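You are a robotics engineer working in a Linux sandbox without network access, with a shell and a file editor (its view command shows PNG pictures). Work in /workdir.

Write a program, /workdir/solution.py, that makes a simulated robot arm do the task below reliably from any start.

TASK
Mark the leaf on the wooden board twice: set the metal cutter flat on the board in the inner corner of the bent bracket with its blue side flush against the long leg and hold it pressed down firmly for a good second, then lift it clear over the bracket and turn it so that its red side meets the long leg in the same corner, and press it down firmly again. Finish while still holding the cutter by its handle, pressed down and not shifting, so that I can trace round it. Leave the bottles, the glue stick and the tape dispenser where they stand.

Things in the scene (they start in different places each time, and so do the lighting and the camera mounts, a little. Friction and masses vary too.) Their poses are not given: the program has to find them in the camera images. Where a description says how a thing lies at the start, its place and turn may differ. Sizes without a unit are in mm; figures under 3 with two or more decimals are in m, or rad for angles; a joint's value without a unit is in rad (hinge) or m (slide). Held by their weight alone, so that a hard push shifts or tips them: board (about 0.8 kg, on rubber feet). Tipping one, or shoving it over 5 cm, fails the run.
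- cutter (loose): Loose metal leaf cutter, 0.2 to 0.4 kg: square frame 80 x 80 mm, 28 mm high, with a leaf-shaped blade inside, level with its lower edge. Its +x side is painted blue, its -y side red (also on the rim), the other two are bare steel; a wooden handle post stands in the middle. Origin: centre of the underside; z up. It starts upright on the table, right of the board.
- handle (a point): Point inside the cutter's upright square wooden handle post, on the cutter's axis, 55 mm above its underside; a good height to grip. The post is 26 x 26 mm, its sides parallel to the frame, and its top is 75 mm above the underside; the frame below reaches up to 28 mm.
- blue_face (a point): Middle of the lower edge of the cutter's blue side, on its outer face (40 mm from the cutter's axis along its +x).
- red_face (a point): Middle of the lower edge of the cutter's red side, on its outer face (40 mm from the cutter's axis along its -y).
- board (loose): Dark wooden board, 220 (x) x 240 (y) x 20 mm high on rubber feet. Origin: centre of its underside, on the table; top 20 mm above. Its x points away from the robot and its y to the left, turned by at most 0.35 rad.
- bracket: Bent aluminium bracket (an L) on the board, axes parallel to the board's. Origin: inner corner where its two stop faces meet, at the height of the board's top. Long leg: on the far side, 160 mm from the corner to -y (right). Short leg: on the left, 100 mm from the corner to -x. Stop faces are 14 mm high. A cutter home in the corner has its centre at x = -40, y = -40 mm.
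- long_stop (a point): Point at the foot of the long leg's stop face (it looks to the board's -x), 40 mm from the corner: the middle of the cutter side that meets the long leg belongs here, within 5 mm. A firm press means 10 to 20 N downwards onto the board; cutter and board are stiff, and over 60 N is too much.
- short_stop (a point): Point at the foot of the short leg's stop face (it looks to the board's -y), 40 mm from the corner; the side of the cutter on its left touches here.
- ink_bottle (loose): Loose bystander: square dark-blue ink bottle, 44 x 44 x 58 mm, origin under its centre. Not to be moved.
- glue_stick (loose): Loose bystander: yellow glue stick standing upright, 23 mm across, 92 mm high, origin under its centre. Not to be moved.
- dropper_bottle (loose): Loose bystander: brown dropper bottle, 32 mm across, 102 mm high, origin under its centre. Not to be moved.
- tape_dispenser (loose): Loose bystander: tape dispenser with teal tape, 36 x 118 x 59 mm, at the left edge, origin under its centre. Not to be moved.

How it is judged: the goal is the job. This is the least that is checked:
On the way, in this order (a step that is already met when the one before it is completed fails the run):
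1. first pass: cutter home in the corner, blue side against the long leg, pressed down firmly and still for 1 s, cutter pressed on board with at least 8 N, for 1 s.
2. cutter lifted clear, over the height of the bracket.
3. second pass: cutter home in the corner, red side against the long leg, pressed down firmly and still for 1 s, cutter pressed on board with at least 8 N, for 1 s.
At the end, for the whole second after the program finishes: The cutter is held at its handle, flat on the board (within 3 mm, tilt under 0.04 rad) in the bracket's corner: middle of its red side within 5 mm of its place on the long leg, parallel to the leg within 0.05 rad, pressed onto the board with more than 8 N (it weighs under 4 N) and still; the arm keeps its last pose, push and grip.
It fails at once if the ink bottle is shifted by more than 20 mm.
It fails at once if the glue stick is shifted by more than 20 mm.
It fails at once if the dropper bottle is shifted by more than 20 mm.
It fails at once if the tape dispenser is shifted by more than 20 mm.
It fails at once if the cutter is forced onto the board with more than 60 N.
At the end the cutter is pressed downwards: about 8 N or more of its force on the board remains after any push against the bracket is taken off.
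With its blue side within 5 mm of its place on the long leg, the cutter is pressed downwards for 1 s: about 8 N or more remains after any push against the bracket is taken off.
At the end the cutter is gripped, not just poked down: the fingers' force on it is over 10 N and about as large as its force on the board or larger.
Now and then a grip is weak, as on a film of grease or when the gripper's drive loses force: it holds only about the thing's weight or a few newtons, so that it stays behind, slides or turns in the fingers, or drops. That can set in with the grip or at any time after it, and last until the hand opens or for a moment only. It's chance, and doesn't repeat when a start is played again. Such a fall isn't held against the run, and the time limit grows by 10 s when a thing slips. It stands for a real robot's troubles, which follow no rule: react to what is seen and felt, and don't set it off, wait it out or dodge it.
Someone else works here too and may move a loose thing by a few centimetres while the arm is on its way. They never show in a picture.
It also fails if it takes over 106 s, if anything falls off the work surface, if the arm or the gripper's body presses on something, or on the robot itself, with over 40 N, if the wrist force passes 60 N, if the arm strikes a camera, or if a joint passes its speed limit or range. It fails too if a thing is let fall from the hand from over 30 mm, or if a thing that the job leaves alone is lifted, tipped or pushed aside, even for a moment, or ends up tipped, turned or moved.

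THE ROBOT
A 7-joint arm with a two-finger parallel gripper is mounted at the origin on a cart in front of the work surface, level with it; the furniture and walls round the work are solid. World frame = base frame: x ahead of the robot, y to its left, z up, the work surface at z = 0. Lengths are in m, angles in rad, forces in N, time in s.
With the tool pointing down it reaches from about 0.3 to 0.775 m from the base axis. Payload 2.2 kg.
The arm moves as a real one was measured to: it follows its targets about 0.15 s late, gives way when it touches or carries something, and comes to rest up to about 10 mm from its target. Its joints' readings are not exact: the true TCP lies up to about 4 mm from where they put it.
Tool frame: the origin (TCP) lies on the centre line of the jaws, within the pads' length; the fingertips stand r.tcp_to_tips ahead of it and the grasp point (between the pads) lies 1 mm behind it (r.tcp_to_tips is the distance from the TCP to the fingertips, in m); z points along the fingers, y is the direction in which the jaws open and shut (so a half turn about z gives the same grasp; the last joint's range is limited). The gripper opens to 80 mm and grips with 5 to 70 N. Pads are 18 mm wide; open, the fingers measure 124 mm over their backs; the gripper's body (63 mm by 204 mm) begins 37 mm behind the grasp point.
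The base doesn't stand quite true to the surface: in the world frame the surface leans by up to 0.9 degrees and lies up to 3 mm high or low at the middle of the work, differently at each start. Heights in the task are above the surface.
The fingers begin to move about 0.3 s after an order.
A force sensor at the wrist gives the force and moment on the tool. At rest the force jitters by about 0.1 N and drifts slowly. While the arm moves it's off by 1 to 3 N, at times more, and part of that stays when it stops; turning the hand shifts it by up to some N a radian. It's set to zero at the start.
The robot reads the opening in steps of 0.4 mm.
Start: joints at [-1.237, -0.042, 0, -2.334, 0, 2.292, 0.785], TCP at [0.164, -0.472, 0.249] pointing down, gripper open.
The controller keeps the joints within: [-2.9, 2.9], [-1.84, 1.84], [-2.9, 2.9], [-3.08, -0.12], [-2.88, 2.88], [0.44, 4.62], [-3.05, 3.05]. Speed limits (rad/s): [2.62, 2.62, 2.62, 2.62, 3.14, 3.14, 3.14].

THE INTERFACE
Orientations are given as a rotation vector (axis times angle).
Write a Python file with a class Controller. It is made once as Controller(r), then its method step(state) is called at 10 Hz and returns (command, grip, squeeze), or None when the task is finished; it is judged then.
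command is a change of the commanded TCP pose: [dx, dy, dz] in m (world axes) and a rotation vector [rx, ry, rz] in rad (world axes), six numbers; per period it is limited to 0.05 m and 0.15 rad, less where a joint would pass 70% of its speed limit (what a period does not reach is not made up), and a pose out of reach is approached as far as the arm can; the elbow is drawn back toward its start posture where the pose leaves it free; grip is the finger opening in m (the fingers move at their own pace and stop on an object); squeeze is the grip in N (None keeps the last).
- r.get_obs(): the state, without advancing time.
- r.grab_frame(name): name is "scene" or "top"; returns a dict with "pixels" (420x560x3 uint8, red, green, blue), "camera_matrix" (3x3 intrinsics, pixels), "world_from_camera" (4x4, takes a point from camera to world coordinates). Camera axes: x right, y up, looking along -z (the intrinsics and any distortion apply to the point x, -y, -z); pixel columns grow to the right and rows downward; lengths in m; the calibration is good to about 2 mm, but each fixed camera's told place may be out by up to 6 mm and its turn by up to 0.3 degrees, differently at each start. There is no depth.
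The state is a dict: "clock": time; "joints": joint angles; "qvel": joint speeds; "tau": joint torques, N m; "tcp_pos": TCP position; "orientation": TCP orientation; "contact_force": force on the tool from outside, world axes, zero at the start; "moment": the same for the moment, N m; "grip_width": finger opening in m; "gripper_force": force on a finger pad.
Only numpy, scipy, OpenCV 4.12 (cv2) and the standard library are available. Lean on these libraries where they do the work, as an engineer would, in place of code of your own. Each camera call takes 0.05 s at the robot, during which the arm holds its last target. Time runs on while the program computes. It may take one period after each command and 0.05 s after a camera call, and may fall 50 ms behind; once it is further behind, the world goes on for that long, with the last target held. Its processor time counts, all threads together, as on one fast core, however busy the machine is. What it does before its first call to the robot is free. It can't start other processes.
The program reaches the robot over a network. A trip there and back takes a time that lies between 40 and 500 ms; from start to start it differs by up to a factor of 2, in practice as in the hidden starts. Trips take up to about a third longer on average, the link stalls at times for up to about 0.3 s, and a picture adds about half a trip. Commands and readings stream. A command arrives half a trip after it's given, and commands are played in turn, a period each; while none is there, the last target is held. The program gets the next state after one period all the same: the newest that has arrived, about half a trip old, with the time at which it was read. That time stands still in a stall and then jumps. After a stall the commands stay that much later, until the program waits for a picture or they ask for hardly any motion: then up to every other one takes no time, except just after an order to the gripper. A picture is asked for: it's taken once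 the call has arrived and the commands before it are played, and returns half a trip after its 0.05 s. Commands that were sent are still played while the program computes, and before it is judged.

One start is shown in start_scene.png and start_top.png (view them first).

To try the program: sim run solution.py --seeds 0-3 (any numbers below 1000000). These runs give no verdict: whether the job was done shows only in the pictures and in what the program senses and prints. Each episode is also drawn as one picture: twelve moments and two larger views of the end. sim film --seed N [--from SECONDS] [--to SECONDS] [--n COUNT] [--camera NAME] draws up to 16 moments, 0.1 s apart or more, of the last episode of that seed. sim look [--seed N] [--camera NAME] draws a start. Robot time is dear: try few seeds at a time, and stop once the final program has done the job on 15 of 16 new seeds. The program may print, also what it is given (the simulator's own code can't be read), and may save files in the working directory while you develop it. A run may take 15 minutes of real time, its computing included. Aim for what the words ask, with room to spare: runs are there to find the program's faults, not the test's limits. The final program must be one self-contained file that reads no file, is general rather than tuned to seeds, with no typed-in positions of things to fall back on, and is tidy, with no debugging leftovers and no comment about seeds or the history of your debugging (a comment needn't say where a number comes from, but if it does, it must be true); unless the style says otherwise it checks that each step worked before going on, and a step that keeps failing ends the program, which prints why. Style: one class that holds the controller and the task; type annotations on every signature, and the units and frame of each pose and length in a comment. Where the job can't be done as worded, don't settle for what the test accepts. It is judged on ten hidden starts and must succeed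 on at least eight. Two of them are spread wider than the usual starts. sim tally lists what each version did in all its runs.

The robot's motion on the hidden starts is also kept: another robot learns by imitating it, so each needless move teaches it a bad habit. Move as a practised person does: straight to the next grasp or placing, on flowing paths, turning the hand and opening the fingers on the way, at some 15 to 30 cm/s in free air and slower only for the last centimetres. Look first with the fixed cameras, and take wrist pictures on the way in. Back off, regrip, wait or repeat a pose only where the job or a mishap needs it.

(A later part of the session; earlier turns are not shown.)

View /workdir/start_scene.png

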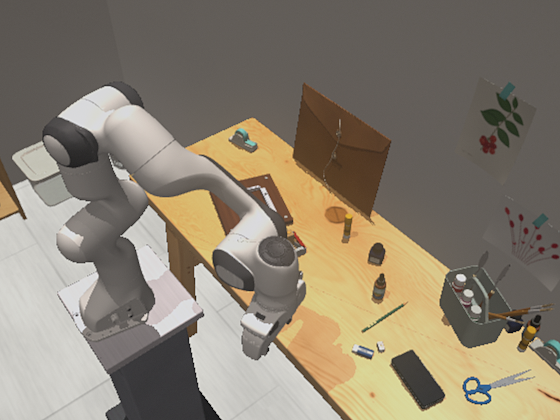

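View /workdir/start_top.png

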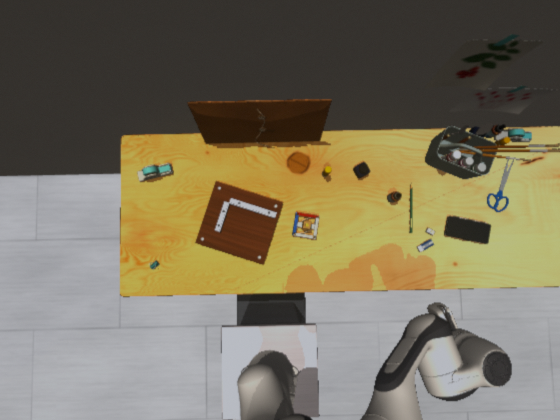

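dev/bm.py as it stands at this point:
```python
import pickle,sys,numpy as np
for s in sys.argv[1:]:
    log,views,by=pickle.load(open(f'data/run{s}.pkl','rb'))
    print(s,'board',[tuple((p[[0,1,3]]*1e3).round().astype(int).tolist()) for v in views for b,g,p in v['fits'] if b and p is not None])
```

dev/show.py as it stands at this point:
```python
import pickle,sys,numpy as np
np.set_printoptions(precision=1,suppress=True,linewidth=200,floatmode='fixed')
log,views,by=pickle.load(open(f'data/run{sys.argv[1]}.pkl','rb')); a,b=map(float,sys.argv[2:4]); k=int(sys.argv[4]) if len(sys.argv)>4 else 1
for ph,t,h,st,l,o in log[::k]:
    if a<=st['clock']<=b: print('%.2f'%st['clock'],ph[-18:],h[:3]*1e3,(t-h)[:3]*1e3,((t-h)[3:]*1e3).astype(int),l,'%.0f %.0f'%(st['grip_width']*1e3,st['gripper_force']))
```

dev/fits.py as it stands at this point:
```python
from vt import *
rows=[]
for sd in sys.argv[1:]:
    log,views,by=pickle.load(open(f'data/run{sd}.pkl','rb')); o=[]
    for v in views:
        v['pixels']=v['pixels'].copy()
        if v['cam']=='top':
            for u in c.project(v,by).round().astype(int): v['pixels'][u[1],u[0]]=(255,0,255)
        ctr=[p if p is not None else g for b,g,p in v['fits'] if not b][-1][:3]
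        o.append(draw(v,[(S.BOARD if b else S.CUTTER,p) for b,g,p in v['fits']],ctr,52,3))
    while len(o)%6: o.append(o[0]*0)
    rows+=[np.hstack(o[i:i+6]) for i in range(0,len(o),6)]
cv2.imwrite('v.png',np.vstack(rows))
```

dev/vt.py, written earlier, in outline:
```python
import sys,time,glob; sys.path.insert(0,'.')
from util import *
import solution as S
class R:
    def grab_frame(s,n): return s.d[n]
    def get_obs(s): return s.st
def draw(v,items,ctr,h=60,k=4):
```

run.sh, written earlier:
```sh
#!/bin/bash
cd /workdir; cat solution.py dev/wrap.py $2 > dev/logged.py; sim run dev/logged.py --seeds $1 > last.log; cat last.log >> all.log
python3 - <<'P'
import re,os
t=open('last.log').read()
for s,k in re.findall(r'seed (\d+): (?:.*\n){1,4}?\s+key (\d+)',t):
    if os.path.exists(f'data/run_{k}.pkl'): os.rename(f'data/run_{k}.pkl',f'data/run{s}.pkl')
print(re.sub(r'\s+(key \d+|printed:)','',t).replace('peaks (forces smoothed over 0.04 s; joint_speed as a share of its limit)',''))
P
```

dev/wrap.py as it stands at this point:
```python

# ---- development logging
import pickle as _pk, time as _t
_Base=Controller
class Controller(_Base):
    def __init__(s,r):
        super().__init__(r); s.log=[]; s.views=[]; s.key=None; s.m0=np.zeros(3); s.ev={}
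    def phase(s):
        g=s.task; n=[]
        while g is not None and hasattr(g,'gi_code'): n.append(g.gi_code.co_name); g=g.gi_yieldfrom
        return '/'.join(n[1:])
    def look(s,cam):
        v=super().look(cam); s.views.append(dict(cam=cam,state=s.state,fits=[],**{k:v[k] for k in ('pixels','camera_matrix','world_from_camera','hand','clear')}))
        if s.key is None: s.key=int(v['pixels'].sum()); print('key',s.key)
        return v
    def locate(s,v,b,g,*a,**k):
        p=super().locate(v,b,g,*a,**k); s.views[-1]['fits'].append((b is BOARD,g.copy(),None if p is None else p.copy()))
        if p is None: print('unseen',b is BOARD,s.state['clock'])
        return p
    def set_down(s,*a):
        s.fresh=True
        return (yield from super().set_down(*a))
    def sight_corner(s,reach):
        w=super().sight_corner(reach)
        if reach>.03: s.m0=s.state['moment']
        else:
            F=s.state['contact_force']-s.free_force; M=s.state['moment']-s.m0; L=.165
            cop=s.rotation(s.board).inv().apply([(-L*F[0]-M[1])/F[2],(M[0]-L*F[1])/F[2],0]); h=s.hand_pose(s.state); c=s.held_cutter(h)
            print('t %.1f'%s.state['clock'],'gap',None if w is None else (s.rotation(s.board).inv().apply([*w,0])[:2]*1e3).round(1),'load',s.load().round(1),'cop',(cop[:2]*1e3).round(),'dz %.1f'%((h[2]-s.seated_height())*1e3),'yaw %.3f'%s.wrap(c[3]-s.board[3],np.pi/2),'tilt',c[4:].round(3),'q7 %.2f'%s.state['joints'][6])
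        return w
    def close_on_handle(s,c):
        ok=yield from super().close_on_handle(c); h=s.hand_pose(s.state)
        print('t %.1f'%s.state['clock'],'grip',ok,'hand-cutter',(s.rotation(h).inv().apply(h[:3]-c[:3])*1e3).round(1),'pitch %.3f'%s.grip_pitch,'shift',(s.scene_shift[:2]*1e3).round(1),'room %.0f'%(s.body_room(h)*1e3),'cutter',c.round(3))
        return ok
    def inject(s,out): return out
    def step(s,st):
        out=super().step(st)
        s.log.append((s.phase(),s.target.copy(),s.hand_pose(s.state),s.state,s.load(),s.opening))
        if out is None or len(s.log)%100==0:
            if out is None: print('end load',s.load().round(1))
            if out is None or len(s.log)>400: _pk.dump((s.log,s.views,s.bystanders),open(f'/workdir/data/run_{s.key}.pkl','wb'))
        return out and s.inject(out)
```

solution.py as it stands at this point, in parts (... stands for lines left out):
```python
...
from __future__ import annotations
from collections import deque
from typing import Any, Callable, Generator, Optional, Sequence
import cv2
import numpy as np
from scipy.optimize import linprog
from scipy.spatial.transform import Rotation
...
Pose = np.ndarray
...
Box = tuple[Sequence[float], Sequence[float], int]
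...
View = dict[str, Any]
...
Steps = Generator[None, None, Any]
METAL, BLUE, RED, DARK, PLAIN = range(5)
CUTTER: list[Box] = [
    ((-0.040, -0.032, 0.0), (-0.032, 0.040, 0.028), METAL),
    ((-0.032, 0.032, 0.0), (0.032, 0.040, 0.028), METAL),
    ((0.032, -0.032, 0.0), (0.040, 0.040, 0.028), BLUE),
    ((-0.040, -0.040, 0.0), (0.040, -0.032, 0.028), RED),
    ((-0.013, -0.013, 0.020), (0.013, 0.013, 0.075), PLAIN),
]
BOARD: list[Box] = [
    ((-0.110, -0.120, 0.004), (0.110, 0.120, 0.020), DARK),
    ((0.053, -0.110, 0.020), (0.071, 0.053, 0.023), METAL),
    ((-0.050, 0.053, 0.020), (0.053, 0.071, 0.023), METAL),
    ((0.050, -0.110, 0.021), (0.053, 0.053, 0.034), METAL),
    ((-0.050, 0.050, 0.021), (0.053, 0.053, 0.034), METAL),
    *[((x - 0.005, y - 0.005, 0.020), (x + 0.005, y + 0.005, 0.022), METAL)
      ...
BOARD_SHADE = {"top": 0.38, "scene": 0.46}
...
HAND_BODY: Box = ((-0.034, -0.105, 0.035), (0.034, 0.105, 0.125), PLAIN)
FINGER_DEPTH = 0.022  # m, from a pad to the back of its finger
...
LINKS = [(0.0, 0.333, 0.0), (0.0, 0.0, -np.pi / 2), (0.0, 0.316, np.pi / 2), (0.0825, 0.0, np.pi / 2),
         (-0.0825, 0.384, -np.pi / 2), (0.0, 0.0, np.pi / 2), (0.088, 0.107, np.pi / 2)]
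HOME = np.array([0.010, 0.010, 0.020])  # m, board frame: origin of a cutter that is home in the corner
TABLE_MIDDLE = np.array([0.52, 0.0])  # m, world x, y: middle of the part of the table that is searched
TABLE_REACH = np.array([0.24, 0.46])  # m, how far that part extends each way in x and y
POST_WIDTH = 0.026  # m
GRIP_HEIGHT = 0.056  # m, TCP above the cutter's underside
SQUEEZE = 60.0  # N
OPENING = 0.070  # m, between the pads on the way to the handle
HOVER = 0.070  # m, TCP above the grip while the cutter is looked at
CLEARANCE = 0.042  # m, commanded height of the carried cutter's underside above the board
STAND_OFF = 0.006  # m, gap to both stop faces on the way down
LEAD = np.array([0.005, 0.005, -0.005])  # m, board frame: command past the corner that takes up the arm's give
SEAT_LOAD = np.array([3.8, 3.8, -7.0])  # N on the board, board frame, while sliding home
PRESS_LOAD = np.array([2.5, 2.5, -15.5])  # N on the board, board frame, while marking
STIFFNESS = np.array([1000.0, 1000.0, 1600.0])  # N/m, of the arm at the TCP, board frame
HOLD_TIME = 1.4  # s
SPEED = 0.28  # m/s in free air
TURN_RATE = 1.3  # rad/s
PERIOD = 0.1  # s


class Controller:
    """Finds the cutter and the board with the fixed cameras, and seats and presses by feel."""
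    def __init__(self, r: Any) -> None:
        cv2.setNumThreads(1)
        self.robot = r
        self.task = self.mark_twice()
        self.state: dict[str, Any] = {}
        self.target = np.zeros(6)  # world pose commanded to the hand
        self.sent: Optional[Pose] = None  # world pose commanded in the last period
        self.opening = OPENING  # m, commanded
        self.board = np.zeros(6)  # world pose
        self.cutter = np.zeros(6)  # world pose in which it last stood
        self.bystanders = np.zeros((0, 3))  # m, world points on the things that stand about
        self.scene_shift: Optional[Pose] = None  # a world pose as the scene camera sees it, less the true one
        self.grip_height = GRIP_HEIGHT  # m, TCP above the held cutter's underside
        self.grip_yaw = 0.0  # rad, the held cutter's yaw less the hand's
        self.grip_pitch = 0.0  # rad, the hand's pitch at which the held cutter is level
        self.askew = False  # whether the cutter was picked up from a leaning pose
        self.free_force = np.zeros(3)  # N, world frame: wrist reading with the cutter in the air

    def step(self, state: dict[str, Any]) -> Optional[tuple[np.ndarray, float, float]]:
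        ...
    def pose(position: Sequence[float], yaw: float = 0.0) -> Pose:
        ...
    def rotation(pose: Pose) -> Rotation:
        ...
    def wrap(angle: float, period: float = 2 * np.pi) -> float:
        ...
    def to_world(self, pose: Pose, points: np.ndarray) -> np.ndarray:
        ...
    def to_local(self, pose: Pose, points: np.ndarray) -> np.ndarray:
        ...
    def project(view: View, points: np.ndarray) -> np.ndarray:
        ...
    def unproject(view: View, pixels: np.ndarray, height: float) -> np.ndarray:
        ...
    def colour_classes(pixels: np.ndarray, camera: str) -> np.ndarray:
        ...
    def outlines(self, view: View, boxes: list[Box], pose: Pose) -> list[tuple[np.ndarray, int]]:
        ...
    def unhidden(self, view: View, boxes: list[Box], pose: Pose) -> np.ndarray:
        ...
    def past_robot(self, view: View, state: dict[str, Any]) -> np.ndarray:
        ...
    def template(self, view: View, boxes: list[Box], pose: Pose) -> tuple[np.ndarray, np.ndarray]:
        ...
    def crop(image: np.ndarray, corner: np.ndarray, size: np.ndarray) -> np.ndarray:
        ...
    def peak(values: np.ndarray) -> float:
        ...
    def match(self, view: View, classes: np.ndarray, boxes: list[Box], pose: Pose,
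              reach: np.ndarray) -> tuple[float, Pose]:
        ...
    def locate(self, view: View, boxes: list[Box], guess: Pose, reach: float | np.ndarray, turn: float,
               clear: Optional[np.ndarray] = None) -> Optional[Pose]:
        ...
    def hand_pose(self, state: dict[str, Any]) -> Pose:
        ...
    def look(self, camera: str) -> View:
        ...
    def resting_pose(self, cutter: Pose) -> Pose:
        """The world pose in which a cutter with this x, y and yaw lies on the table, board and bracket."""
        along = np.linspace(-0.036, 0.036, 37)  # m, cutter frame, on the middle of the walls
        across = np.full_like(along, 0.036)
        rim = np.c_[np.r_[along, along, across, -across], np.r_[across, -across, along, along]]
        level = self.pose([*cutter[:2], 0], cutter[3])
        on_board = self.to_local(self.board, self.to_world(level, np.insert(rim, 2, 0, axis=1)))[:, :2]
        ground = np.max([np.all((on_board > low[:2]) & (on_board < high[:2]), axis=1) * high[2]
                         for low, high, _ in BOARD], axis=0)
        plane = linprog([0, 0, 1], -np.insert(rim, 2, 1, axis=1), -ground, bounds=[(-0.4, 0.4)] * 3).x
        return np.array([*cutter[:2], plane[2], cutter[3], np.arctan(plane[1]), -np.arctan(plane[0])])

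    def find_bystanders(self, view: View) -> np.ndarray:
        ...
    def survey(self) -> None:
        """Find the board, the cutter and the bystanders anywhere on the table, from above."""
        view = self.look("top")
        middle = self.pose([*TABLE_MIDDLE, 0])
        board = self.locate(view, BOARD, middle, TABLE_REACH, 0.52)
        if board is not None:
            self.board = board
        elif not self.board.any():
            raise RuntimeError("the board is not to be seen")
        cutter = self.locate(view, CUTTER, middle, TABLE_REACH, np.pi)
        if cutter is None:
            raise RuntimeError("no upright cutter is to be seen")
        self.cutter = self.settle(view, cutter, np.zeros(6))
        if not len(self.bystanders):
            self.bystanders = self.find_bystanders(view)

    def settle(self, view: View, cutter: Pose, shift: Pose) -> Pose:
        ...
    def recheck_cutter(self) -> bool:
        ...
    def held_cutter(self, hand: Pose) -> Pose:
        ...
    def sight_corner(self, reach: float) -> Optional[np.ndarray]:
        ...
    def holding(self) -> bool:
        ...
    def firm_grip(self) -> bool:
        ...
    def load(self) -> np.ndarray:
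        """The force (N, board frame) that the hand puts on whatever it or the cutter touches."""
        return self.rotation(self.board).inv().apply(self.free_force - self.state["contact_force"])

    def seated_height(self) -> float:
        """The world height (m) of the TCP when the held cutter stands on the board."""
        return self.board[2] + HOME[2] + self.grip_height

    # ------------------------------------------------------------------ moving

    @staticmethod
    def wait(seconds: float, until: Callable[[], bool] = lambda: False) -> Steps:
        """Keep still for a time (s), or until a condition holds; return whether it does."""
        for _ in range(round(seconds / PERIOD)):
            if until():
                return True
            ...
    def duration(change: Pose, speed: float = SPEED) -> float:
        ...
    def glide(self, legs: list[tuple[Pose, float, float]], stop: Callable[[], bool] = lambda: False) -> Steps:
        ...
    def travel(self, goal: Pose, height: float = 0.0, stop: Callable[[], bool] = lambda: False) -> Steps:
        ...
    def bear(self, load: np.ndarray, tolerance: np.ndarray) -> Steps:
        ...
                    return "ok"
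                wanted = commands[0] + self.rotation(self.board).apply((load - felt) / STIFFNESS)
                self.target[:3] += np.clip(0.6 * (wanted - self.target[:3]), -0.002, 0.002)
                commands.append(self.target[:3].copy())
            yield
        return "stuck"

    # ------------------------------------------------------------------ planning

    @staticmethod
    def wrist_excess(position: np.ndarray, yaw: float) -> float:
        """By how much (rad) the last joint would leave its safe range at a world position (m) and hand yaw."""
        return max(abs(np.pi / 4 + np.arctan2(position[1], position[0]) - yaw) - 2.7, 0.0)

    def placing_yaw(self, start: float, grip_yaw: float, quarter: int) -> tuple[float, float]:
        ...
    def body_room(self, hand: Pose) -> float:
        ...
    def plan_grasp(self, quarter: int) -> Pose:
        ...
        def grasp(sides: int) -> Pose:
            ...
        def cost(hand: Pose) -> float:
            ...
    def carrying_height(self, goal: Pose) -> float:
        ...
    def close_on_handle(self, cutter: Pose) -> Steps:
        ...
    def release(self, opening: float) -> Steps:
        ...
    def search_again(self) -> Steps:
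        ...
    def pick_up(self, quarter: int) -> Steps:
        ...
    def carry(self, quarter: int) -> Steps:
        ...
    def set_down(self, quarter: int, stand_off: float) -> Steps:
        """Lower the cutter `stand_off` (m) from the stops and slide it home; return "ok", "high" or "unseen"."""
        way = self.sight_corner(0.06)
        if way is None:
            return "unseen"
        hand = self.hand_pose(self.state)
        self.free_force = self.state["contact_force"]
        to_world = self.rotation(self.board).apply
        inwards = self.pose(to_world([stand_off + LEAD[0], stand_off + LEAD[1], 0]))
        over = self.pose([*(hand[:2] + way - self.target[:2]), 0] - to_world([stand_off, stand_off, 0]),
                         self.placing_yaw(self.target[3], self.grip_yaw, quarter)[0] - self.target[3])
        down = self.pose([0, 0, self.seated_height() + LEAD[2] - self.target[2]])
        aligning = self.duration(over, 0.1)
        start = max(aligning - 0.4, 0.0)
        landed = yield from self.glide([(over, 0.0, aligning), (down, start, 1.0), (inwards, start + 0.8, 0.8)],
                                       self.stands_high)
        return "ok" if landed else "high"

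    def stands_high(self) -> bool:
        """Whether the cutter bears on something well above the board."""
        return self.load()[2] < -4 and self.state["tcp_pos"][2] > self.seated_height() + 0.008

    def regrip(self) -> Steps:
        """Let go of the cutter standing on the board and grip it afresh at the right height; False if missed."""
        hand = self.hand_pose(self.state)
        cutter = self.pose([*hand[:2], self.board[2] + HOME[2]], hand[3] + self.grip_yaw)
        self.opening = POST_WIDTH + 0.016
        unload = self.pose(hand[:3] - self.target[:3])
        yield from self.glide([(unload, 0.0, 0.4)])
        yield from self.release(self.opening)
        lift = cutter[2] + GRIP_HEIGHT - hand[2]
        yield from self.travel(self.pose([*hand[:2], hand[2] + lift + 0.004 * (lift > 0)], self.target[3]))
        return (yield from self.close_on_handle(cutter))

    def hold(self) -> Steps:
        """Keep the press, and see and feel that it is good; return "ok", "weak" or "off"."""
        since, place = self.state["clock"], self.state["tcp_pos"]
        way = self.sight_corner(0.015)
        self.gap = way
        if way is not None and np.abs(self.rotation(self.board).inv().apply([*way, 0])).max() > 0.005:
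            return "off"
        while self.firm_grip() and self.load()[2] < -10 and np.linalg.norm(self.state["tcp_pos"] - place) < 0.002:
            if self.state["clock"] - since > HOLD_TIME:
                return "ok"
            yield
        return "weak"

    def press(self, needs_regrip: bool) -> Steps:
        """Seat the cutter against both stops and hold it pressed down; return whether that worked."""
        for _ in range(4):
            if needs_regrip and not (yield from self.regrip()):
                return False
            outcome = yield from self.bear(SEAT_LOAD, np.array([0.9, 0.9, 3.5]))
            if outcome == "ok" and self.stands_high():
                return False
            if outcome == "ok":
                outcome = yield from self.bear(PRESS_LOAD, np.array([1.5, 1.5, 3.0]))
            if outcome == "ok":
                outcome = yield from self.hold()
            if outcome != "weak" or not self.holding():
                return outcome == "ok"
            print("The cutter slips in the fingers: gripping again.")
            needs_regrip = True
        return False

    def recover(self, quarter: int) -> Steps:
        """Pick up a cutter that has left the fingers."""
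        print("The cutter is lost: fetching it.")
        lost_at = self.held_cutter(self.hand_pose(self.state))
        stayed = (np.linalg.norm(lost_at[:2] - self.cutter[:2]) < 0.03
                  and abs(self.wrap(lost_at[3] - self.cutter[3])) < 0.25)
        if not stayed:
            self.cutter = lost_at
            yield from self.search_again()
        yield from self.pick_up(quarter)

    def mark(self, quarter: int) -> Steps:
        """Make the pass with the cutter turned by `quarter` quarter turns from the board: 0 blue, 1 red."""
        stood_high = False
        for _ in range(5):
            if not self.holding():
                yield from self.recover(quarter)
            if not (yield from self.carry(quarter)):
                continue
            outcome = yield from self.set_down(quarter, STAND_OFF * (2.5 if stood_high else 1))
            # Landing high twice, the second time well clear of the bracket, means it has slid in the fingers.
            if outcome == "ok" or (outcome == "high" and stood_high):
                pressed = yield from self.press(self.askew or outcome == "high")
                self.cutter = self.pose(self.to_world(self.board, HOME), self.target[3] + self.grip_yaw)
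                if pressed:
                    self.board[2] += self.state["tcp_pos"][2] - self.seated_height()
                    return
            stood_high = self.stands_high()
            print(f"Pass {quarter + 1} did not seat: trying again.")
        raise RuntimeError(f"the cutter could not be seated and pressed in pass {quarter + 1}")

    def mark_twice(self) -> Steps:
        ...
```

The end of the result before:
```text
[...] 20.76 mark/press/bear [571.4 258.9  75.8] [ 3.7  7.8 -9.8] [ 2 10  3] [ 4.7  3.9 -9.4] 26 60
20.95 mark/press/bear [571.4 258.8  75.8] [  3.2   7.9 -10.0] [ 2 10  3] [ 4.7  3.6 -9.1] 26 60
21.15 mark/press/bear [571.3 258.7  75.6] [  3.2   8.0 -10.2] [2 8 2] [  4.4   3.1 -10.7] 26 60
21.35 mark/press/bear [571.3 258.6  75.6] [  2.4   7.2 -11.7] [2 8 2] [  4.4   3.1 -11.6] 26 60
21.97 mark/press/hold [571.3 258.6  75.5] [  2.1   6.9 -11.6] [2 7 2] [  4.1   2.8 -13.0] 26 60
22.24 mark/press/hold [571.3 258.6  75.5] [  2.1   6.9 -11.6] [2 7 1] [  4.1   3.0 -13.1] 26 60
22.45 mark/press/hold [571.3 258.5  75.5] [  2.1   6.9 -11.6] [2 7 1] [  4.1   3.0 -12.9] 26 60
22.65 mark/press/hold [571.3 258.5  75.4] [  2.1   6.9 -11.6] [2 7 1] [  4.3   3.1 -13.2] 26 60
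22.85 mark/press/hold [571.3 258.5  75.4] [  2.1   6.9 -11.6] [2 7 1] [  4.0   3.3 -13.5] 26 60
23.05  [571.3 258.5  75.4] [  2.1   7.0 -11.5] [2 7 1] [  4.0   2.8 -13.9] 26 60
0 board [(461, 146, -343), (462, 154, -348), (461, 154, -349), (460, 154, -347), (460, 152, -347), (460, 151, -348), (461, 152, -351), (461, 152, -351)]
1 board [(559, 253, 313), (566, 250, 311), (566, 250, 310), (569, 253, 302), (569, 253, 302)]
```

```bash
cd /workdir; python3 - <<'E'
s=open('solution.py').read()
def rep(a,b):
    global s
    assert s.count(a)==1,a
    s=s.replace(a,b)
def body(a,b,t):
    global s
    s=s[:s.index(a)]+t+s[s.index(b):]
rep("np.array([3.8, 3.8, -7.0])","np.array([4.3, 4.3, -9.0])")
rep("np.array([2.5, 2.5, -15.5])","np.array([1.8, 1.8, -16.0])")
rep("1000.0, 1000.0, 1600.0","900.0, 900.0, 1300.0")
rep("HOLD_TIME = 1.4  # s\n","HOLD_TIME = 1.1  # s for which the press is felt to be firm and still, after it has been looked at\n")
rep("        self.free_force = np.zeros(3)","        self.touch_height = -np.inf  # m, world height of the TCP when the cutter first bore on the board\n        self.free_force = np.zeros(3)")
body("    def bear(","    # ------------------------------------------------------------------ planning",'''    def bear(self, load: np.ndarray, enough: Callable[[np.ndarray], bool], dwell: float) -> Steps:
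        """Steer towards a load on the board (N, board frame) until it is `enough` and still for `dwell` (s).

        Returns "ok", "weak" if the fingers slide down the handle, or "stuck".
        """
        # A reading answers the command given about six periods before it, so corrections start from that one.
        commands = deque([self.target[:3].copy()], maxlen=6)
        clock, still_since, still_at = -1.0, 0.0, np.zeros(3)  # s, s, m in the world frame
        for _ in range(60):
            if self.state["clock"] > clock:
                clock, place, felt = self.state["clock"], self.state["tcp_pos"], self.load()
                if self.sinking() or not self.firm_grip():
                    return "weak"
                if np.linalg.norm(place - still_at) > 0.0008 or not enough(felt):
                    still_since, still_at = clock, place
                if clock - still_since > dwell:
                    return "ok"
                wanted = commands[0] + self.rotation(self.board).apply((load - felt) / STIFFNESS)
                self.target[:3] += np.clip(0.6 * (wanted - self.target[:3]), -0.002, 0.002)
                commands.append(self.target[:3].copy())
            yield
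        return "stuck"

''')
body("    def stands_high(","    def regrip(","")
rep("    # ------------------------------------------------------------------ moving\n",'''    def stands_high(self) -> bool:
        """Whether the cutter bears on something well above the board."""
        return self.load()[2] < -4 and self.state["tcp_pos"][2] > self.seated_height() + 0.009

    def sinking(self) -> bool:
        """Note when the cutter first bears on the board; whether the hand has gone on down since."""
        height = self.state["tcp_pos"][2]
        if self.load()[2] < -2.5:
            self.touch_height = max(self.touch_height, height)
        return height < max(self.touch_height - 0.005, self.seated_height() - 0.013)

    # ------------------------------------------------------------------ moving
''')
rep('''        down = self.pose([0, 0, self.seated_height() + LEAD[2] - self.target[2]])
''','''        gently = self.pose([0, 0, -0.014])
        down = self.pose([0, 0, self.seated_height() + LEAD[2] - self.target[2]]) - gently
''')
rep('''        landed = yield from self.glide([(over, 0.0, aligning), (down, start, 1.0), (inwards, start + 0.8, 0.8)],
                                       self.stands_high)
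''','''        landed = yield from self.glide([(over, 0.0, aligning), (down, start, 0.9), (gently, start + 0.4, 1.2),
                                        (inwards, start + 0.9, 0.9)], self.stands_high)
''')
body("    def hold(","    def recover(",'''    def hold(self) -> Steps:
        """See that the pressed cutter is home, and keep it pressed; return as `bear` does, or "off"."""
        self.board[2] += self.state["tcp_pos"][2] - self.seated_height()
        way = self.sight_corner(0.015)
        if way is not None and self.rotation(self.board).inv().apply([*way, 0])[:2].max() > 0.004:
            return "off"
        return (yield from self.bear(PRESS_LOAD, lambda felt: 11.5 < -felt[2] < 20, HOLD_TIME))

    def press(self, needs_regrip: bool) -> Steps:
        """Seat the cutter against both stops and hold it pressed down; return whether that worked."""
        for _ in range(4):
            if needs_regrip and not (yield from self.regrip()):
                return False
            self.touch_height = -np.inf
            outcome = yield from self.bear(SEAT_LOAD, lambda felt: min(felt[0], felt[1], -felt[2]) > 2.9, 0.25)
            if outcome == "ok" and self.stands_high():
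                return False
            if outcome == "ok":
                outcome = yield from self.bear(PRESS_LOAD, lambda felt: -felt[2] > 12, 0.05)
            if outcome == "ok":
                outcome = yield from self.hold()
            if outcome != "weak" or not self.holding():
                return outcome == "ok"
            print("The cutter slips in the fingers: gripping again.")
            needs_regrip = True
        return False

''')
rep("                    self.board[2] += self.state[\"tcp_pos\"][2] - self.seated_height()\n                    return","                    return")
rep("return np.array([*cutter[:2], plane[2], cutter[3], np.arctan(plane[1]), -np.arctan(plane[0])])","height = plane[2] + self.board[2] * ground.any()\n        return np.array([*cutter[:2], height, cutter[3], np.arctan(plane[1]), -np.arctan(plane[0])])")
rep("self.pose([*TABLE_MIDDLE, 0])\n","self.pose([*TABLE_MIDDLE, self.board[2]])\n")
open('solution.py','w').write(s)
w=open('dev/wrap.py').read()
w=w.replace("    def set_down(s,*a):\n        s.fresh=True\n        return (yield from super().set_down(*a))\n",'''    def hold(s):
        dz=s.state['tcp_pos'][2]-s.seated_height(); out=yield from super().hold()
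        F=s.state['contact_force']-s.free_force; M=s.state['moment']-s.m0; L=.165; h=s.hand_pose(s.state); c=s.held_cutter(h)
        cop=s.rotation(h).inv().apply([(-L*F[0]-M[1])/F[2],(M[0]-L*F[1])/F[2],0]); w=s.w
        print('t %.1f'%s.state['clock'],out,'gap',None if w is None else (s.rotation(s.board).inv().apply([*w,0])[:2]*1e3).round(1),'load',s.load().round(1),'cop',(cop[:2]*1e3).round(),'dz %.1f'%(dz*1e3),'yaw %.3f'%s.wrap(c[3]-s.board[3],np.pi/2),'tilt',c[4:].round(3),'q7 %.2f'%s.state['joints'][6])
        return out
''')
a=w.index("        else:\n            F="); b=w.index("        return w")
w=w[:a]+"        s.w=w\n"+w[b:]
open('dev/wrap.py','w').write(w)
E
dev/run.sh 2-9 | grep -v -e Marked -e drawn; python3 dev/bm.py 2 3 4 5 6 7 8 9
```

```text
seed 2: ran (22.03 s, 0.92 s of it while the program computed)
  : {'wrist_N': 16.48, 'joint_speed': 0.38}; upsets: ['cutter was moved 19 mm at 2.4 s']
    unseen True 3.175
    t 5.4 grip True hand-cutter [-1.1 -1.9 56.8] pitch 0.012 shift [ 7.4 -0.5] room 112 cutter [ 0.438 -0.13   0.     0.361  0.     0.   ]
    t 12.6 ok gap [-1.6 -1.7] load [  4.    3.8 -17.1] cop [-27.  14.] dz 5.1 yaw 0.008 tilt [-0.006 -0.001] q7 1.32
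    t 20.5 ok gap [-3.2 -1.8] load [  2.    1.8 -14.9] cop [ 7. 25.] dz -0.8 yaw -0.002 tilt [-0.001  0.002] q7 -0.24
    end load [  2.    1.8 -14.9]
seed 3: ran (22.64 s, 0.98 s of it while the program computed)
  : {'wrist_N': 19.95, 'joint_speed': 0.41}; upsets: ['cutter was moved 25 mm at 1.7 s']
    unseen True 2.8417
    t 5.1 grip True hand-cutter [ 0.1 -0.8 57.1] pitch 0.009 shift [-0.  0.] room 68 cutter [ 0.476 -0.269  0.    -3.251  0.     0.   ]
    t 13.3 ok gap [-2.8 -1.2] load [  1.5   1.5 -12.7] cop [  8. -27.] dz 5.0 yaw -0.010 tilt [-0.007  0.003] q7 -0.41
    t 21.1 ok gap [-4.8 -3.4] load [  4.    2.5 -16.2] cop [ -5. -16.] dz 0.2 yaw -0.007 tilt [0.004 0.005] q7 -2.03
    end load [  4.    2.5 -16.2]
seed 4: ran (25.55 s, 1.06 s of it while the program computed)
  : {'wrist_N': 14.94, 'joint_speed': 0.38}
    unseen True 2.85
    t 5.2 grip True hand-cutter [-1.1 -0.4 57.5] pitch 0.017 shift [3.7 2.4] room 83 cutter [ 0.462 -0.329  0.    -0.646  0.     0.   ]
    t 15.1 ok gap [-2.1 -1.6] load [  4.1   3.7 -17.2] cop [-17.  19.] dz -1.9 yaw -0.010 tilt [-0.003 -0.001] q7 1.45
    t 24.0 ok gap [-3.5 -5.2] load [  2.5   2.5 -14.8] cop [-9. 51.] dz 0.1 yaw -0.010 tilt [0.001 0.001] q7 -0.11
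    end load [  2.5   2.5 -14.8]
seed 5: ran (27.46 s, 1.24 s of it while the program computed)
  : {'wrist_N': 21.77, 'joint_speed': 0.4}
    unseen True 2.975
    t 5.3 grip True hand-cutter [-0.8 -1.3 57.4] pitch 0.014 shift [-1.  -1.3] room 55 cutter [ 0.484 -0.384  0.    -1.019  0.     0.   ]
    The cutter is lost: fetching it.
    unseen True 7.4917
    t 9.8 grip True hand-cutter [-0.1 -2.2 57.8] pitch 0.011 shift [-1.  -1.3] room 53 cutter [ 0.486 -0.384  0.    -1.019  0.     0.   ]
    t 18.2 ok gap [-2.   0.2] load [  2.1   2.4 -14.2] cop [ 9. 24.] dz 5.7 yaw -0.003 tilt [-0.009  0.002] q7 1.11
    t 25.8 ok gap [-2.5 -4.2] load [  2.2   2.2 -13. ] cop [ 26. -23.] dz 0.7 yaw -0.009 tilt [0.002 0.005] q7 -0.45
    end load [  2.2   2.2 -13. ]
seed 6: ran (22.36 s, 0.95 s of it while the program computed)
  : {'wrist_N': 16.88, 'joint_speed': 0.4}
    t 5.7 grip True hand-cutter [-1.4 -1.2 56.9] pitch 0.017 shift [4.3 8.4] room 67 cutter [ 0.537 -0.213  0.    -1.454  0.     0.   ]
    t 13.3 ok gap [-2.4 -1.2] load [  3.6   3.  -16.7] cop [13. 51.] dz 1.7 yaw -0.008 tilt [-0.002  0.003] q7 -0.26
    t 20.7 ok gap [-1.9 -1.4] load [  1.7   1.9 -12.7] cop [ 38. -17.] dz -0.2 yaw -0.007 tilt [0.007 0.004] q7 -1.85
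    end load [  1.7   1.9 -12.7]
seed 7: ran (21.18 s, 0.65 s of it while the program computed)
  : {'wrist_N': 18.81, 'joint_speed': 0.42}
    t 5.1 grip True hand-cutter [ 0.1 -1.3 56.9] pitch 0.015 shift [-1.8  1.3] room 83 cutter [ 0.466 -0.206  0.    -0.953  0.     0.   ]
    t 11.9 ok gap [-2.7 -1.6] load [  2.6   1.7 -13.5] cop [ 8. 20.] dz 3.2 yaw -0.003 tilt [-0.01   0.003] q7 1.20
    t 19.7 ok gap [-4.  -5.2] load [  2.8   2.3 -14.4] cop [ 18. -16.] dz 0.9 yaw -0.003 tilt [ 0.004 -0.004] q7 -0.40
    end load [  2.8   2.3 -14.4]
seed 8: ran (22.24 s, 0.74 s of it while the program computed)
  : {'wrist_N': 15.28, 'joint_speed': 0.42}; upsets: ['cutter was moved 16 mm at 2.3 s']
    t 5.1 grip True hand-cutter [-1.8 -0.4 64.8] pitch 0.013 shift [ 7.  -0.2] room -4 cutter [ 0.575 -0.261 -0.     0.472  0.     0.   ]
    t 12.4 ok gap [-2.8 -2.7] load [  3.    1.3 -15.5] cop [-17.  35.] dz -0.2 yaw 0.012 tilt [-0.     0.009] q7 0.76
    t 20.8 ok gap [-1.4 -3. ] load [  2.6   1.7 -15.2] cop [-10.  27.] dz -0.2 yaw 0.010 tilt [ 0.008 -0.001] q7 -0.80
    end load [  2.6   1.7 -15.2]
seed 9: ran (25.47 s, 0.9 s of it while the program computed)
  : {'wrist_N': 16.53, 'joint_speed': 0.39}; upsets: ['cutter was moved 22 mm at 2.4 s']
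    t 5.5 grip True hand-cutter [ 1.2 -1.5 56.8] pitch -0.006 shift [-3.8  5.9] room 27 cutter [ 0.529 -0.211  0.     2.693  0.     0.   ]
    t 15.7 ok gap [-1.8 -0.9] load [  4.2   2.3 -17.2] cop [ -8. -14.] dz -1.5 yaw -0.000 tilt [-0.009  0.009] q7 -0.70
    t 23.9 ok gap [-2.1 -2.5] load [  3.6   2.6 -15.6] cop [  8. -21.] dz 0.3 yaw -0.000 tilt [0.007 0.006] q7 -2.27
    end load [  3.6   2.6 -15.6]
8 run

2 board [(607, 130, -286), (602, 139, -296), (599, 134, -298), (599, 134, -294), (599, 134, -296)]
3 board [(544, 187, 60), (541, 188, 70), (538, 183, 73), (538, 183, 72), (538, 183, 72)]
4 board [(595, 217, -300), (593, 220, -291), (594, 221, -288), (594, 221, -287), (594, 222, -287)]
5 board [(540, 63, -153), (539, 62, -151), (536, 58, -152), (535, 58, -150), (535, 58, -150)]
6 board [(518, 189, -85), (524, 201, -82), (523, 200, -84), (523, 199, -86), (523, 199, -86), (523, 199, -87)]
7 board [(428, 68, -190), (425, 70, -197), (425, 70, -192), (423, 67, -193), (422, 67, -189), (422, 66, -189)]
8 board [(456, 59, 200), (466, 59, 206), (465, 59, 204), (465, 59, 204), (464, 59, 208), (464, 59, 208)]
9 board [(538, 125, 191), (533, 133, 192), (532, 133, 191), (533, 134, 189), (533, 134, 190), (533, 134, 189)]
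```

```bash
cd /workdir; python3 dev/show.py 5 4.8 7.6; python3 dev/show.py 9 9 15 2;  python3 dev/fits.py 2 4 7 8 9; sim film --seed 8 --from 3 --to 6.5 --n 8 --camera scene
```

View /workdir/v.png

```text
4.88 ose_on_handle/wait [ 483.5 -383.7   57.7] [ 4.4 -3.0 -1.7] [ -3   3 -15] [ 0.8 -0.2  0.3] 59 0
4.98 ose_on_handle/wait [ 483.3 -383.8   57.6] [ 4.6 -2.8 -1.6] [ -3   4 -15] [ 0.6 -0.3  0.0] 48 0
5.09 ose_on_handle/wait [ 483.2 -383.9   57.5] [ 4.7 -2.7 -1.5] [ -4   6 -14] [ 0.5 -0.8 -0.0] 38 0
5.17 ose_on_handle/wait [ 483.1 -384.0   57.4] [ 4.8 -2.7 -1.4] [ -4   7 -14] [ 0.3 -0.4  0.0] 30 0
5.29 carry/travel/glide [ 483.3 -383.9   57.4] [ 4.6 -2.7 -0.2] [ -4   8 -13] [ 1.4 -0.8 -1.0] 26 60
5.39 carry/travel/glide [ 483.3 -383.9   57.4] [ 4.6 -2.7  8.9] [ -4   8 -13] [ 1.3 -1.3 -1.3] 26 60
5.49 carry/travel/glide [ 483.6 -383.8   57.5] [ 4.3 -2.8 26.6] [ -2   8 -13] [ 1.1 -0.9 -0.6] 26 15
5.58 carry/travel/glide [ 483.6 -383.9   57.5] [ 4.3 -2.8 46.2] [ -1   8 -13] [ 0.7 -0.7 -0.9] 26 15
5.67 carry/travel/glide [ 483.5 -383.9   57.4] [ 4.6 -0.9 58.7] [  2   9 -13] [ 1.0 -0.5 -0.6] 26 15
5.77 carry/travel/glide [ 483.6 -383.9   57.4] [ 5.5  6.2 62.0] [ 17   9 -13] [ 1.2 -0.9 -0.9] 26 15
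5.89 carry/travel/glide [ 484.5 -384.3   58.1] [ 6.3 20.6 61.3] [ 45   8 -11] [ 1.2 -0.5  1.6] 26 15
5.97 carry/travel/glide [ 486.5 -386.4   61.7] [ 6.9 43.5 57.7] [86  6 -3] [ 1.4 -0.3  2.8] 26 15
6.09 carry/travel/glide [ 490.6 -390.9   77.5] [ 6.1 74.0 41.9] [139   1  15] [ 0.6 -0.3  2.6] 26 15
6.19 ck_up/travel/glide [ 492.9 -392.7   98.6] [ 3.7 75.8 21.6] [139   0  23] [0.3 1.6 0.3] 8 0
6.28 ck_up/travel/glide [ 494.1 -390.7  115.2] [ 2.5 73.8  8.8] [136   1  23] [ 1.2  0.1 -1.7] 1 0
6.39 ck_up/travel/glide [ 494.3 -381.0  121.5] [ 1.7 60.6  4.5] [114   4  18] [ 0.7  0.6 -1.0] 0 0
6.48 ck_up/travel/glide [ 494.8 -365.5  117.8] [-2.0 28.5  8.2] [58  8  3] [-0.0  2.0  0.8] 0 0
6.59 ck_up/travel/glide [ 498.5 -339.6  112.6] [-10.3 -21.9  13.4] [-29  10 -17] [ 1.3 -0.8  0.6] 0 0
6.69 ck_up/travel/glide [ 502.5 -317.7  112.3] [-17.7 -61.5  13.7] [-99  10 -25] [ 0.6 -4.5 -0.2] 0 0
6.78 ck_up/travel/glide [ 502.8 -311.9  115.4] [-18.8 -71.6  10.6] [-118   11  -24] [ 1.2 -1.7  1.1] 0 0
6.88 ck_up/travel/glide [ 500.3 -316.2  121.1] [-16.3 -67.3   4.9] [-119   12  -15] [ 0.1 -1.6  1.0] 3 0
7.49 over/pick_up/glide [ 478.5 -384.8  126.9] [ 6.3  0.7 -1.4] [-1 10 16] [0.0 0.0 0.0] 63 0
9.03 carry/travel/glide [532.7  80.0 117.7] [ 7.2 48.0  1.2] [599 -17   0] [ 2.0 -1.5  4.3] 26 60
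9.22 carry/travel/glide [532.0 102.1 119.0] [ 8.1 30.0 -0.1] [395 -10   5] [ 1.0 -2.1  1.7] 26 60
9.43 mark/carry/wait [533.0 122.8 118.5] [7.0 9.2 0.3] [161  -3  11] [ 2.7 -1.2  3.4] 26 60
10.02 ark/set_down/glide [535.9 128.6 115.6] [3.9 2.7 3.2] [11  0 -1] [0.0 0.0 0.0] 26 60
10.28 ark/set_down/glide [536.3 129.1 115.5] [-0.0 -9.6  0.2] [ 7  0 -3] [ 0.4  0.0 -0.6] 26 60
10.48 ark/set_down/glide [536.3 128.4 115.2] [ -1.2 -12.6 -11.4] [ 8 -1 -2] [ 0.1 -0.4 -0.6] 26 60
10.69 ark/set_down/glide [536.6 121.4 112.8] [ -1.5  -5.6 -22.8] [ 9 -7 -1] [ 0.7  0.3 -0.0] 26 60
10.87 ark/set_down/glide [533.1 111.0 107.0] [  2.0   4.8 -24.5] [ 10 -21  -5] [-0.3  1.8 -1.6] 26 60
11.08 ark/set_down/glide [529.5 111.8  95.1] [  5.8   4.2 -17.0] [  6 -23  -7] [ 0.7 -1.1 -1.2] 26 60
11.28 ark/set_down/glide [528.6 112.2  82.9] [ 8.6  6.8 -8.9] [  7 -23  -5] [-0.2  0.0 -0.0] 26 60
11.48 ark/set_down/glide [528.9 111.7  78.5] [12.1 12.8 -6.4] [  8 -21  -5] [ 0.3  0.6 -1.0] 26 60
11.68 ark/set_down/glide [529.1 113.3  76.1] [14.4 14.9 -4.3] [  8 -19  -6] [ 2.1  0.6 -3.2] 26 60
11.88 ark/set_down/glide [532.3 117.8  76.0] [11.5 10.9 -4.1] [  8 -15  -7] [ 1.2  0.1 -3.6] 26 60
12.09 mark/press/bear [536.4 123.1  75.7] [ 9.6  9.6 -7.1] [  8 -10  -7] [ 1.2 -0.1 -3.8] 26 60
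12.28 mark/press/bear [537.9 124.3  75.6] [ 8.4  9.4 -6.9] [ 8 -9 -7] [ 1.1  0.2 -5.1] 26 60
12.49 mark/press/bear [539.5 125.0  75.5] [ 6.2  6.8 -5.3] [ 6 -8 -9] [ 2.6  2.5 -7.8] 26 60
12.69 mark/press/bear [540.4 125.3  75.4] [ 7.0  8.0 -6.9] [  4  -7 -11] [ 2.5  3.3 -8.1] 26 60
12.89 mark/press/bear [540.8 125.4  75.4] [ 6.8 10.2 -7.3] [  3  -7 -10] [ 2.8  2.2 -8.6] 26 60
13.07 mark/press/bear [541.1 125.5  75.5] [ 6.2  9.2 -6.7] [ 3 -7 -9] [ 2.7  2.6 -7.9] 26 60
13.29 mark/press/bear [541.5 125.7  75.5] [ 7.0  7.9 -7.2] [  3  -7 -11] [ 2.9  4.3 -8.1] 26 60
13.48 mark/press/bear [541.9 125.8  75.5] [ 6.8  9.8 -7.8] [  2  -7 -12] [ 3.2  3.6 -8.5] 26 60
13.68 mark/press/bear [542.2 125.8  75.5] [  5.7   8.6 -11.8] [  2  -7 -10] [ 2.8  2.8 -7.9] 26 60
13.88 mark/press/bear [542.6 126.0  75.4] [  5.1   7.4 -13.2] [  2  -7 -10] [ 3.2  3.9 -8.5] 26 60
14.48 ess/hold/hold/bear [542.7 126.0  75.2] [  2.9   6.2 -12.1] [  1  -7 -10] [  4.8   3.0 -15.7] 26 60
14.77 ess/hold/hold/bear [542.8 125.9  75.2] [  1.6   5.3 -12.0] [  1  -7 -10] [  5.1   3.2 -16.0] 26 60
14.96 ess/hold/hold/bear [542.8 125.9  75.2] [  1.3   5.6 -11.9] [  1  -7 -10] [  5.2   2.6 -16.0] 26 60
picture: /workdir/pics/part_0_8.png
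```

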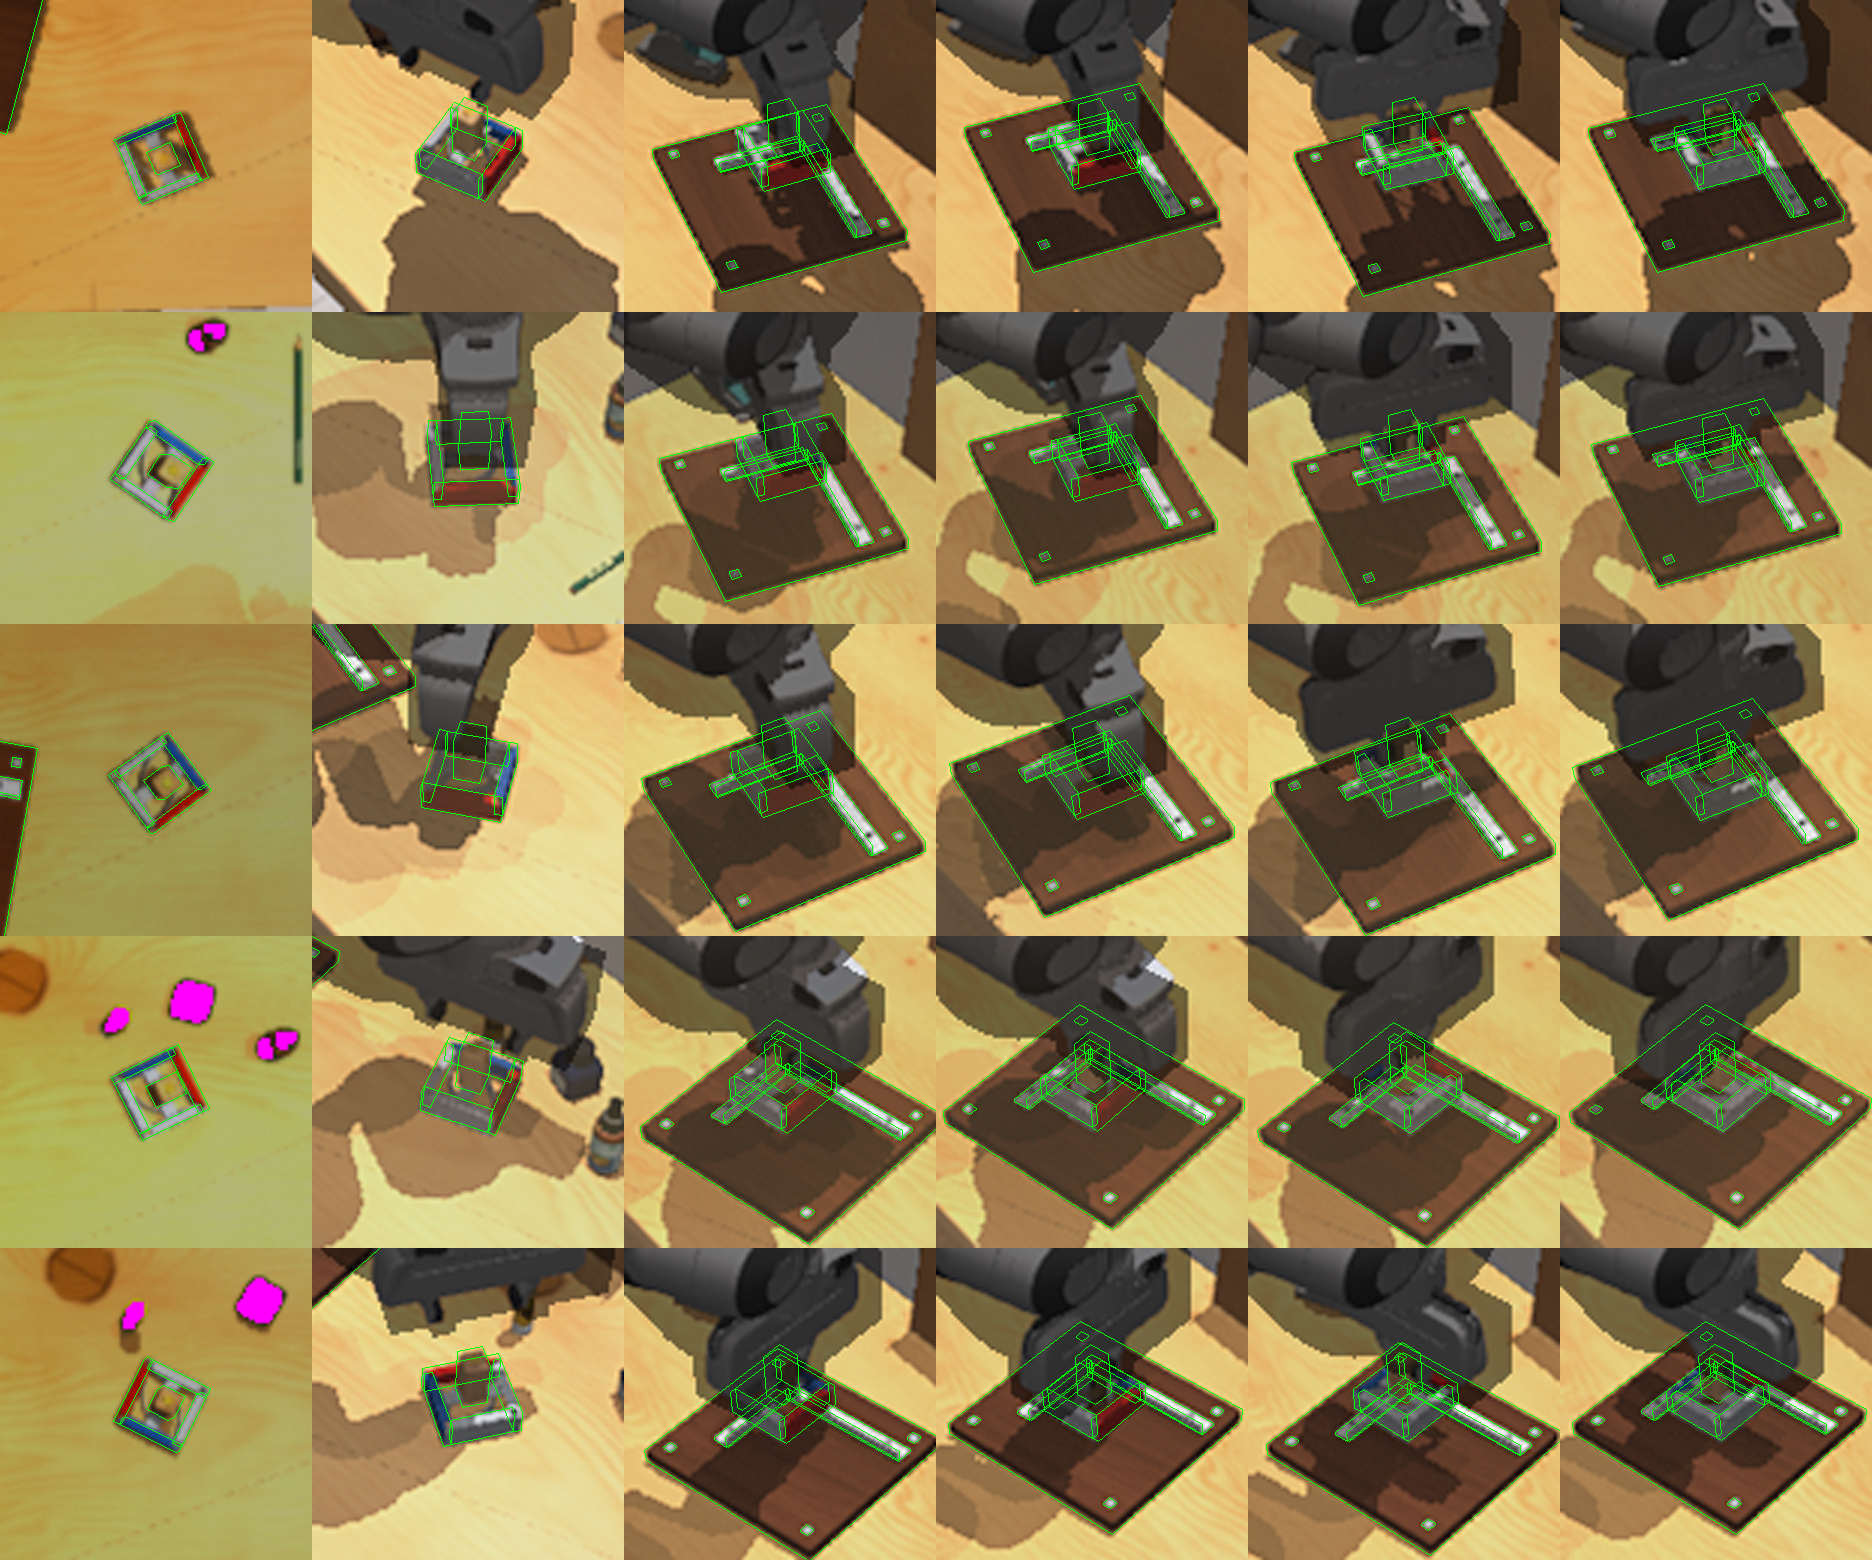

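View /workdir/pics/part_0_8.png

```bash
cd /workdir; cat > dev/reg.py <<'E'
from vt import *
def tex(v,g):
    uv=c.project(v,g).astype('f4')
    im=np.log(cv2.remap(v['pixels'].astype('f4')+10,uv,None,cv2.INTER_LINEAR).clip(10))
    x=im[...,1]-im[...,0]*.5
    x=cv2.GaussianBlur(x,(0,0),.8)-cv2.GaussianBlur(x,(0,0),2.5)
    return np.tanh(x/.01)*cv2.remap(v['clear'],uv,None,cv2.INTER_NEAREST)
o=[]
for sd in range(10):
    log,views,by=pickle.load(open(f'data/run{sd}.pkl','rb')); t,s=views[:2]
    b=[p for k,g,p in t['fits'] if k][0]; k0=[p for k,g,p in t['fits'] if not k][0]
    bs=[p for v in views[1:] for k,g,p in v['fits'] if k and p is not None][0]; ks=[p for k,g,p in s['fits'] if not k][0]
    t0=time.time()
    res=.003; X,Y=np.meshgrid(np.arange(.27,.76,res),k0[1]+np.arange(-.27,.27,res),indexing='ij'); g=np.stack([X,Y,0*X],-1)
    t['clear']=t['clear']*c.unhidden(t,S.CUTTER,k0)*c.unhidden(t,S.BOARD,b)
    A=tex(t,g);B=tex(s,g); n=9
    sc=cv2.matchTemplate(B,A[n:-n,n:-n],cv2.TM_CCOEFF_NORMED); _,m,_,(j,i)=cv2.minMaxLoc(sc)
    sh=(np.array([c.peak(sc[:,j]),c.peak(sc[i])])-n)*res*1e3
    s2=sc.copy(); s2[max(i-2,0):i+3,max(j-2,0):j+3]=-1
    print(sd,sh,'%.2f %.2f'%(m,s2.max()),'board',(bs-b)[:2]*1e3,'cutter',(ks-k0)[:2]*1e3,'%.3f'%(time.time()-t0))
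    o.append(np.vstack([A,B])[:,:180])
cv2.imwrite('v.png',np.hstack(o)*127+127)
E
python3 dev/reg.py
```

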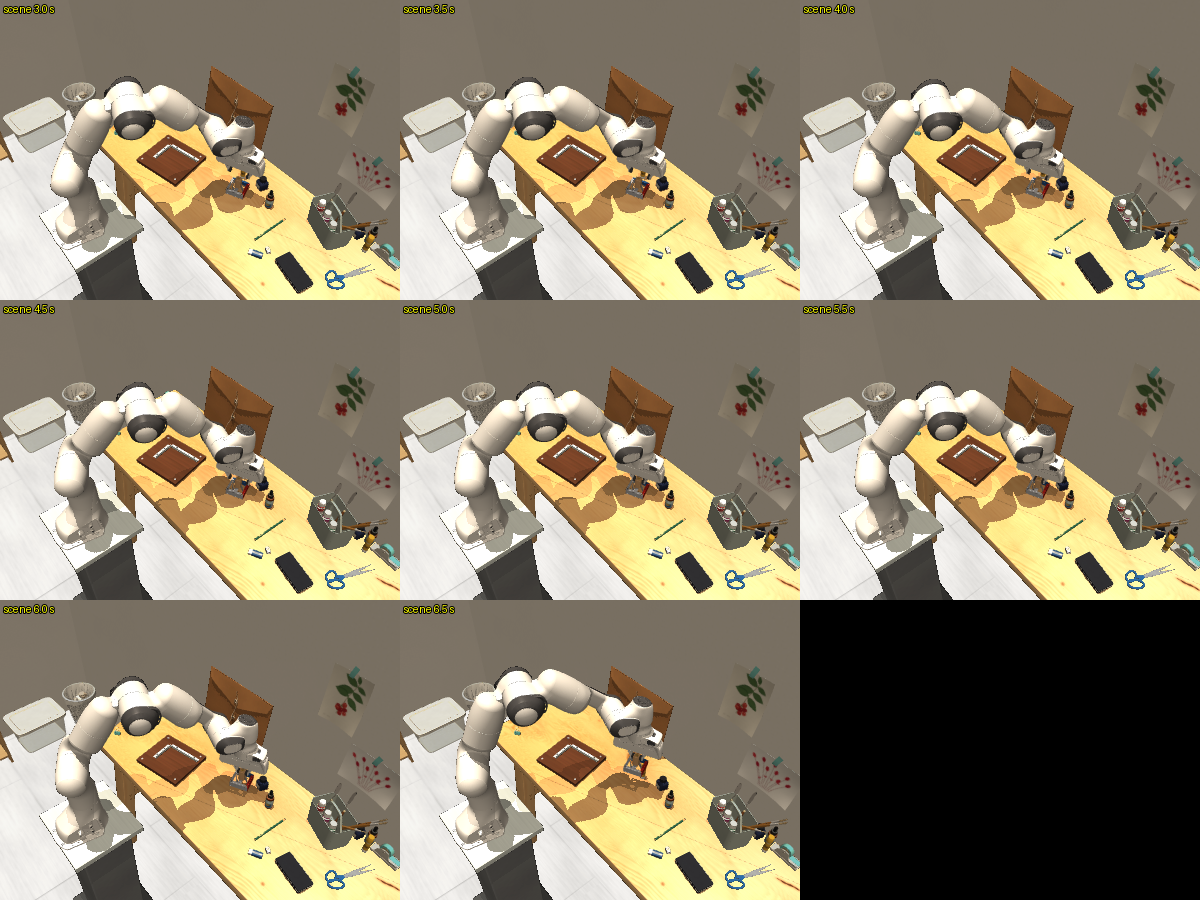

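```text
0 [-2.5  5.1] 0.44 0.30 board [0.5 7.9] cutter [-1.0  4.9] 0.053
1 [ 7.5 -5.1] 0.48 0.32 board [ 7.1 -3.1] cutter [11.0 -1.7] 0.019
2 [-6.9  7.4] 0.52 0.37 board [-5.2  9.1] cutter [10.6 -0.7] 0.016
3 [-2.7  2.7] 0.38 0.23 board [-2.9  0.4] cutter [-15.2  25.4] 0.016
4 [3.7 2.7] 0.27 0.12 board [-1.9  2.8] cutter [5.3 3.4] 0.016
5 [-0.3 -4.3] 0.31 0.17 board [-1.1 -0.9] cutter [-1.4 -1.8] 0.015
6 [ 4.1 11.6] 0.32 0.23 board [ 6.1 12.0] cutter [ 5.4 12.4] 0.015
7 [-7.7  0.3] 0.39 0.26 board [-2.6  1.8] cutter [-7.5  1.9] 0.016
8 [10.1  1.9] 0.31 0.17 board [10.1 -0.3] cutter [20.0 17.1] 0.015
9 [-5.6  7.5] 0.43 0.31 board [-5.5  8.4] cutter [-23.2  -1.7] 0.016
[ WARN:0@0.630] global loadsave.cpp:1063 imwrite_ Unsupported depth image for selected encoder is fallbacked to CV_8U.
```

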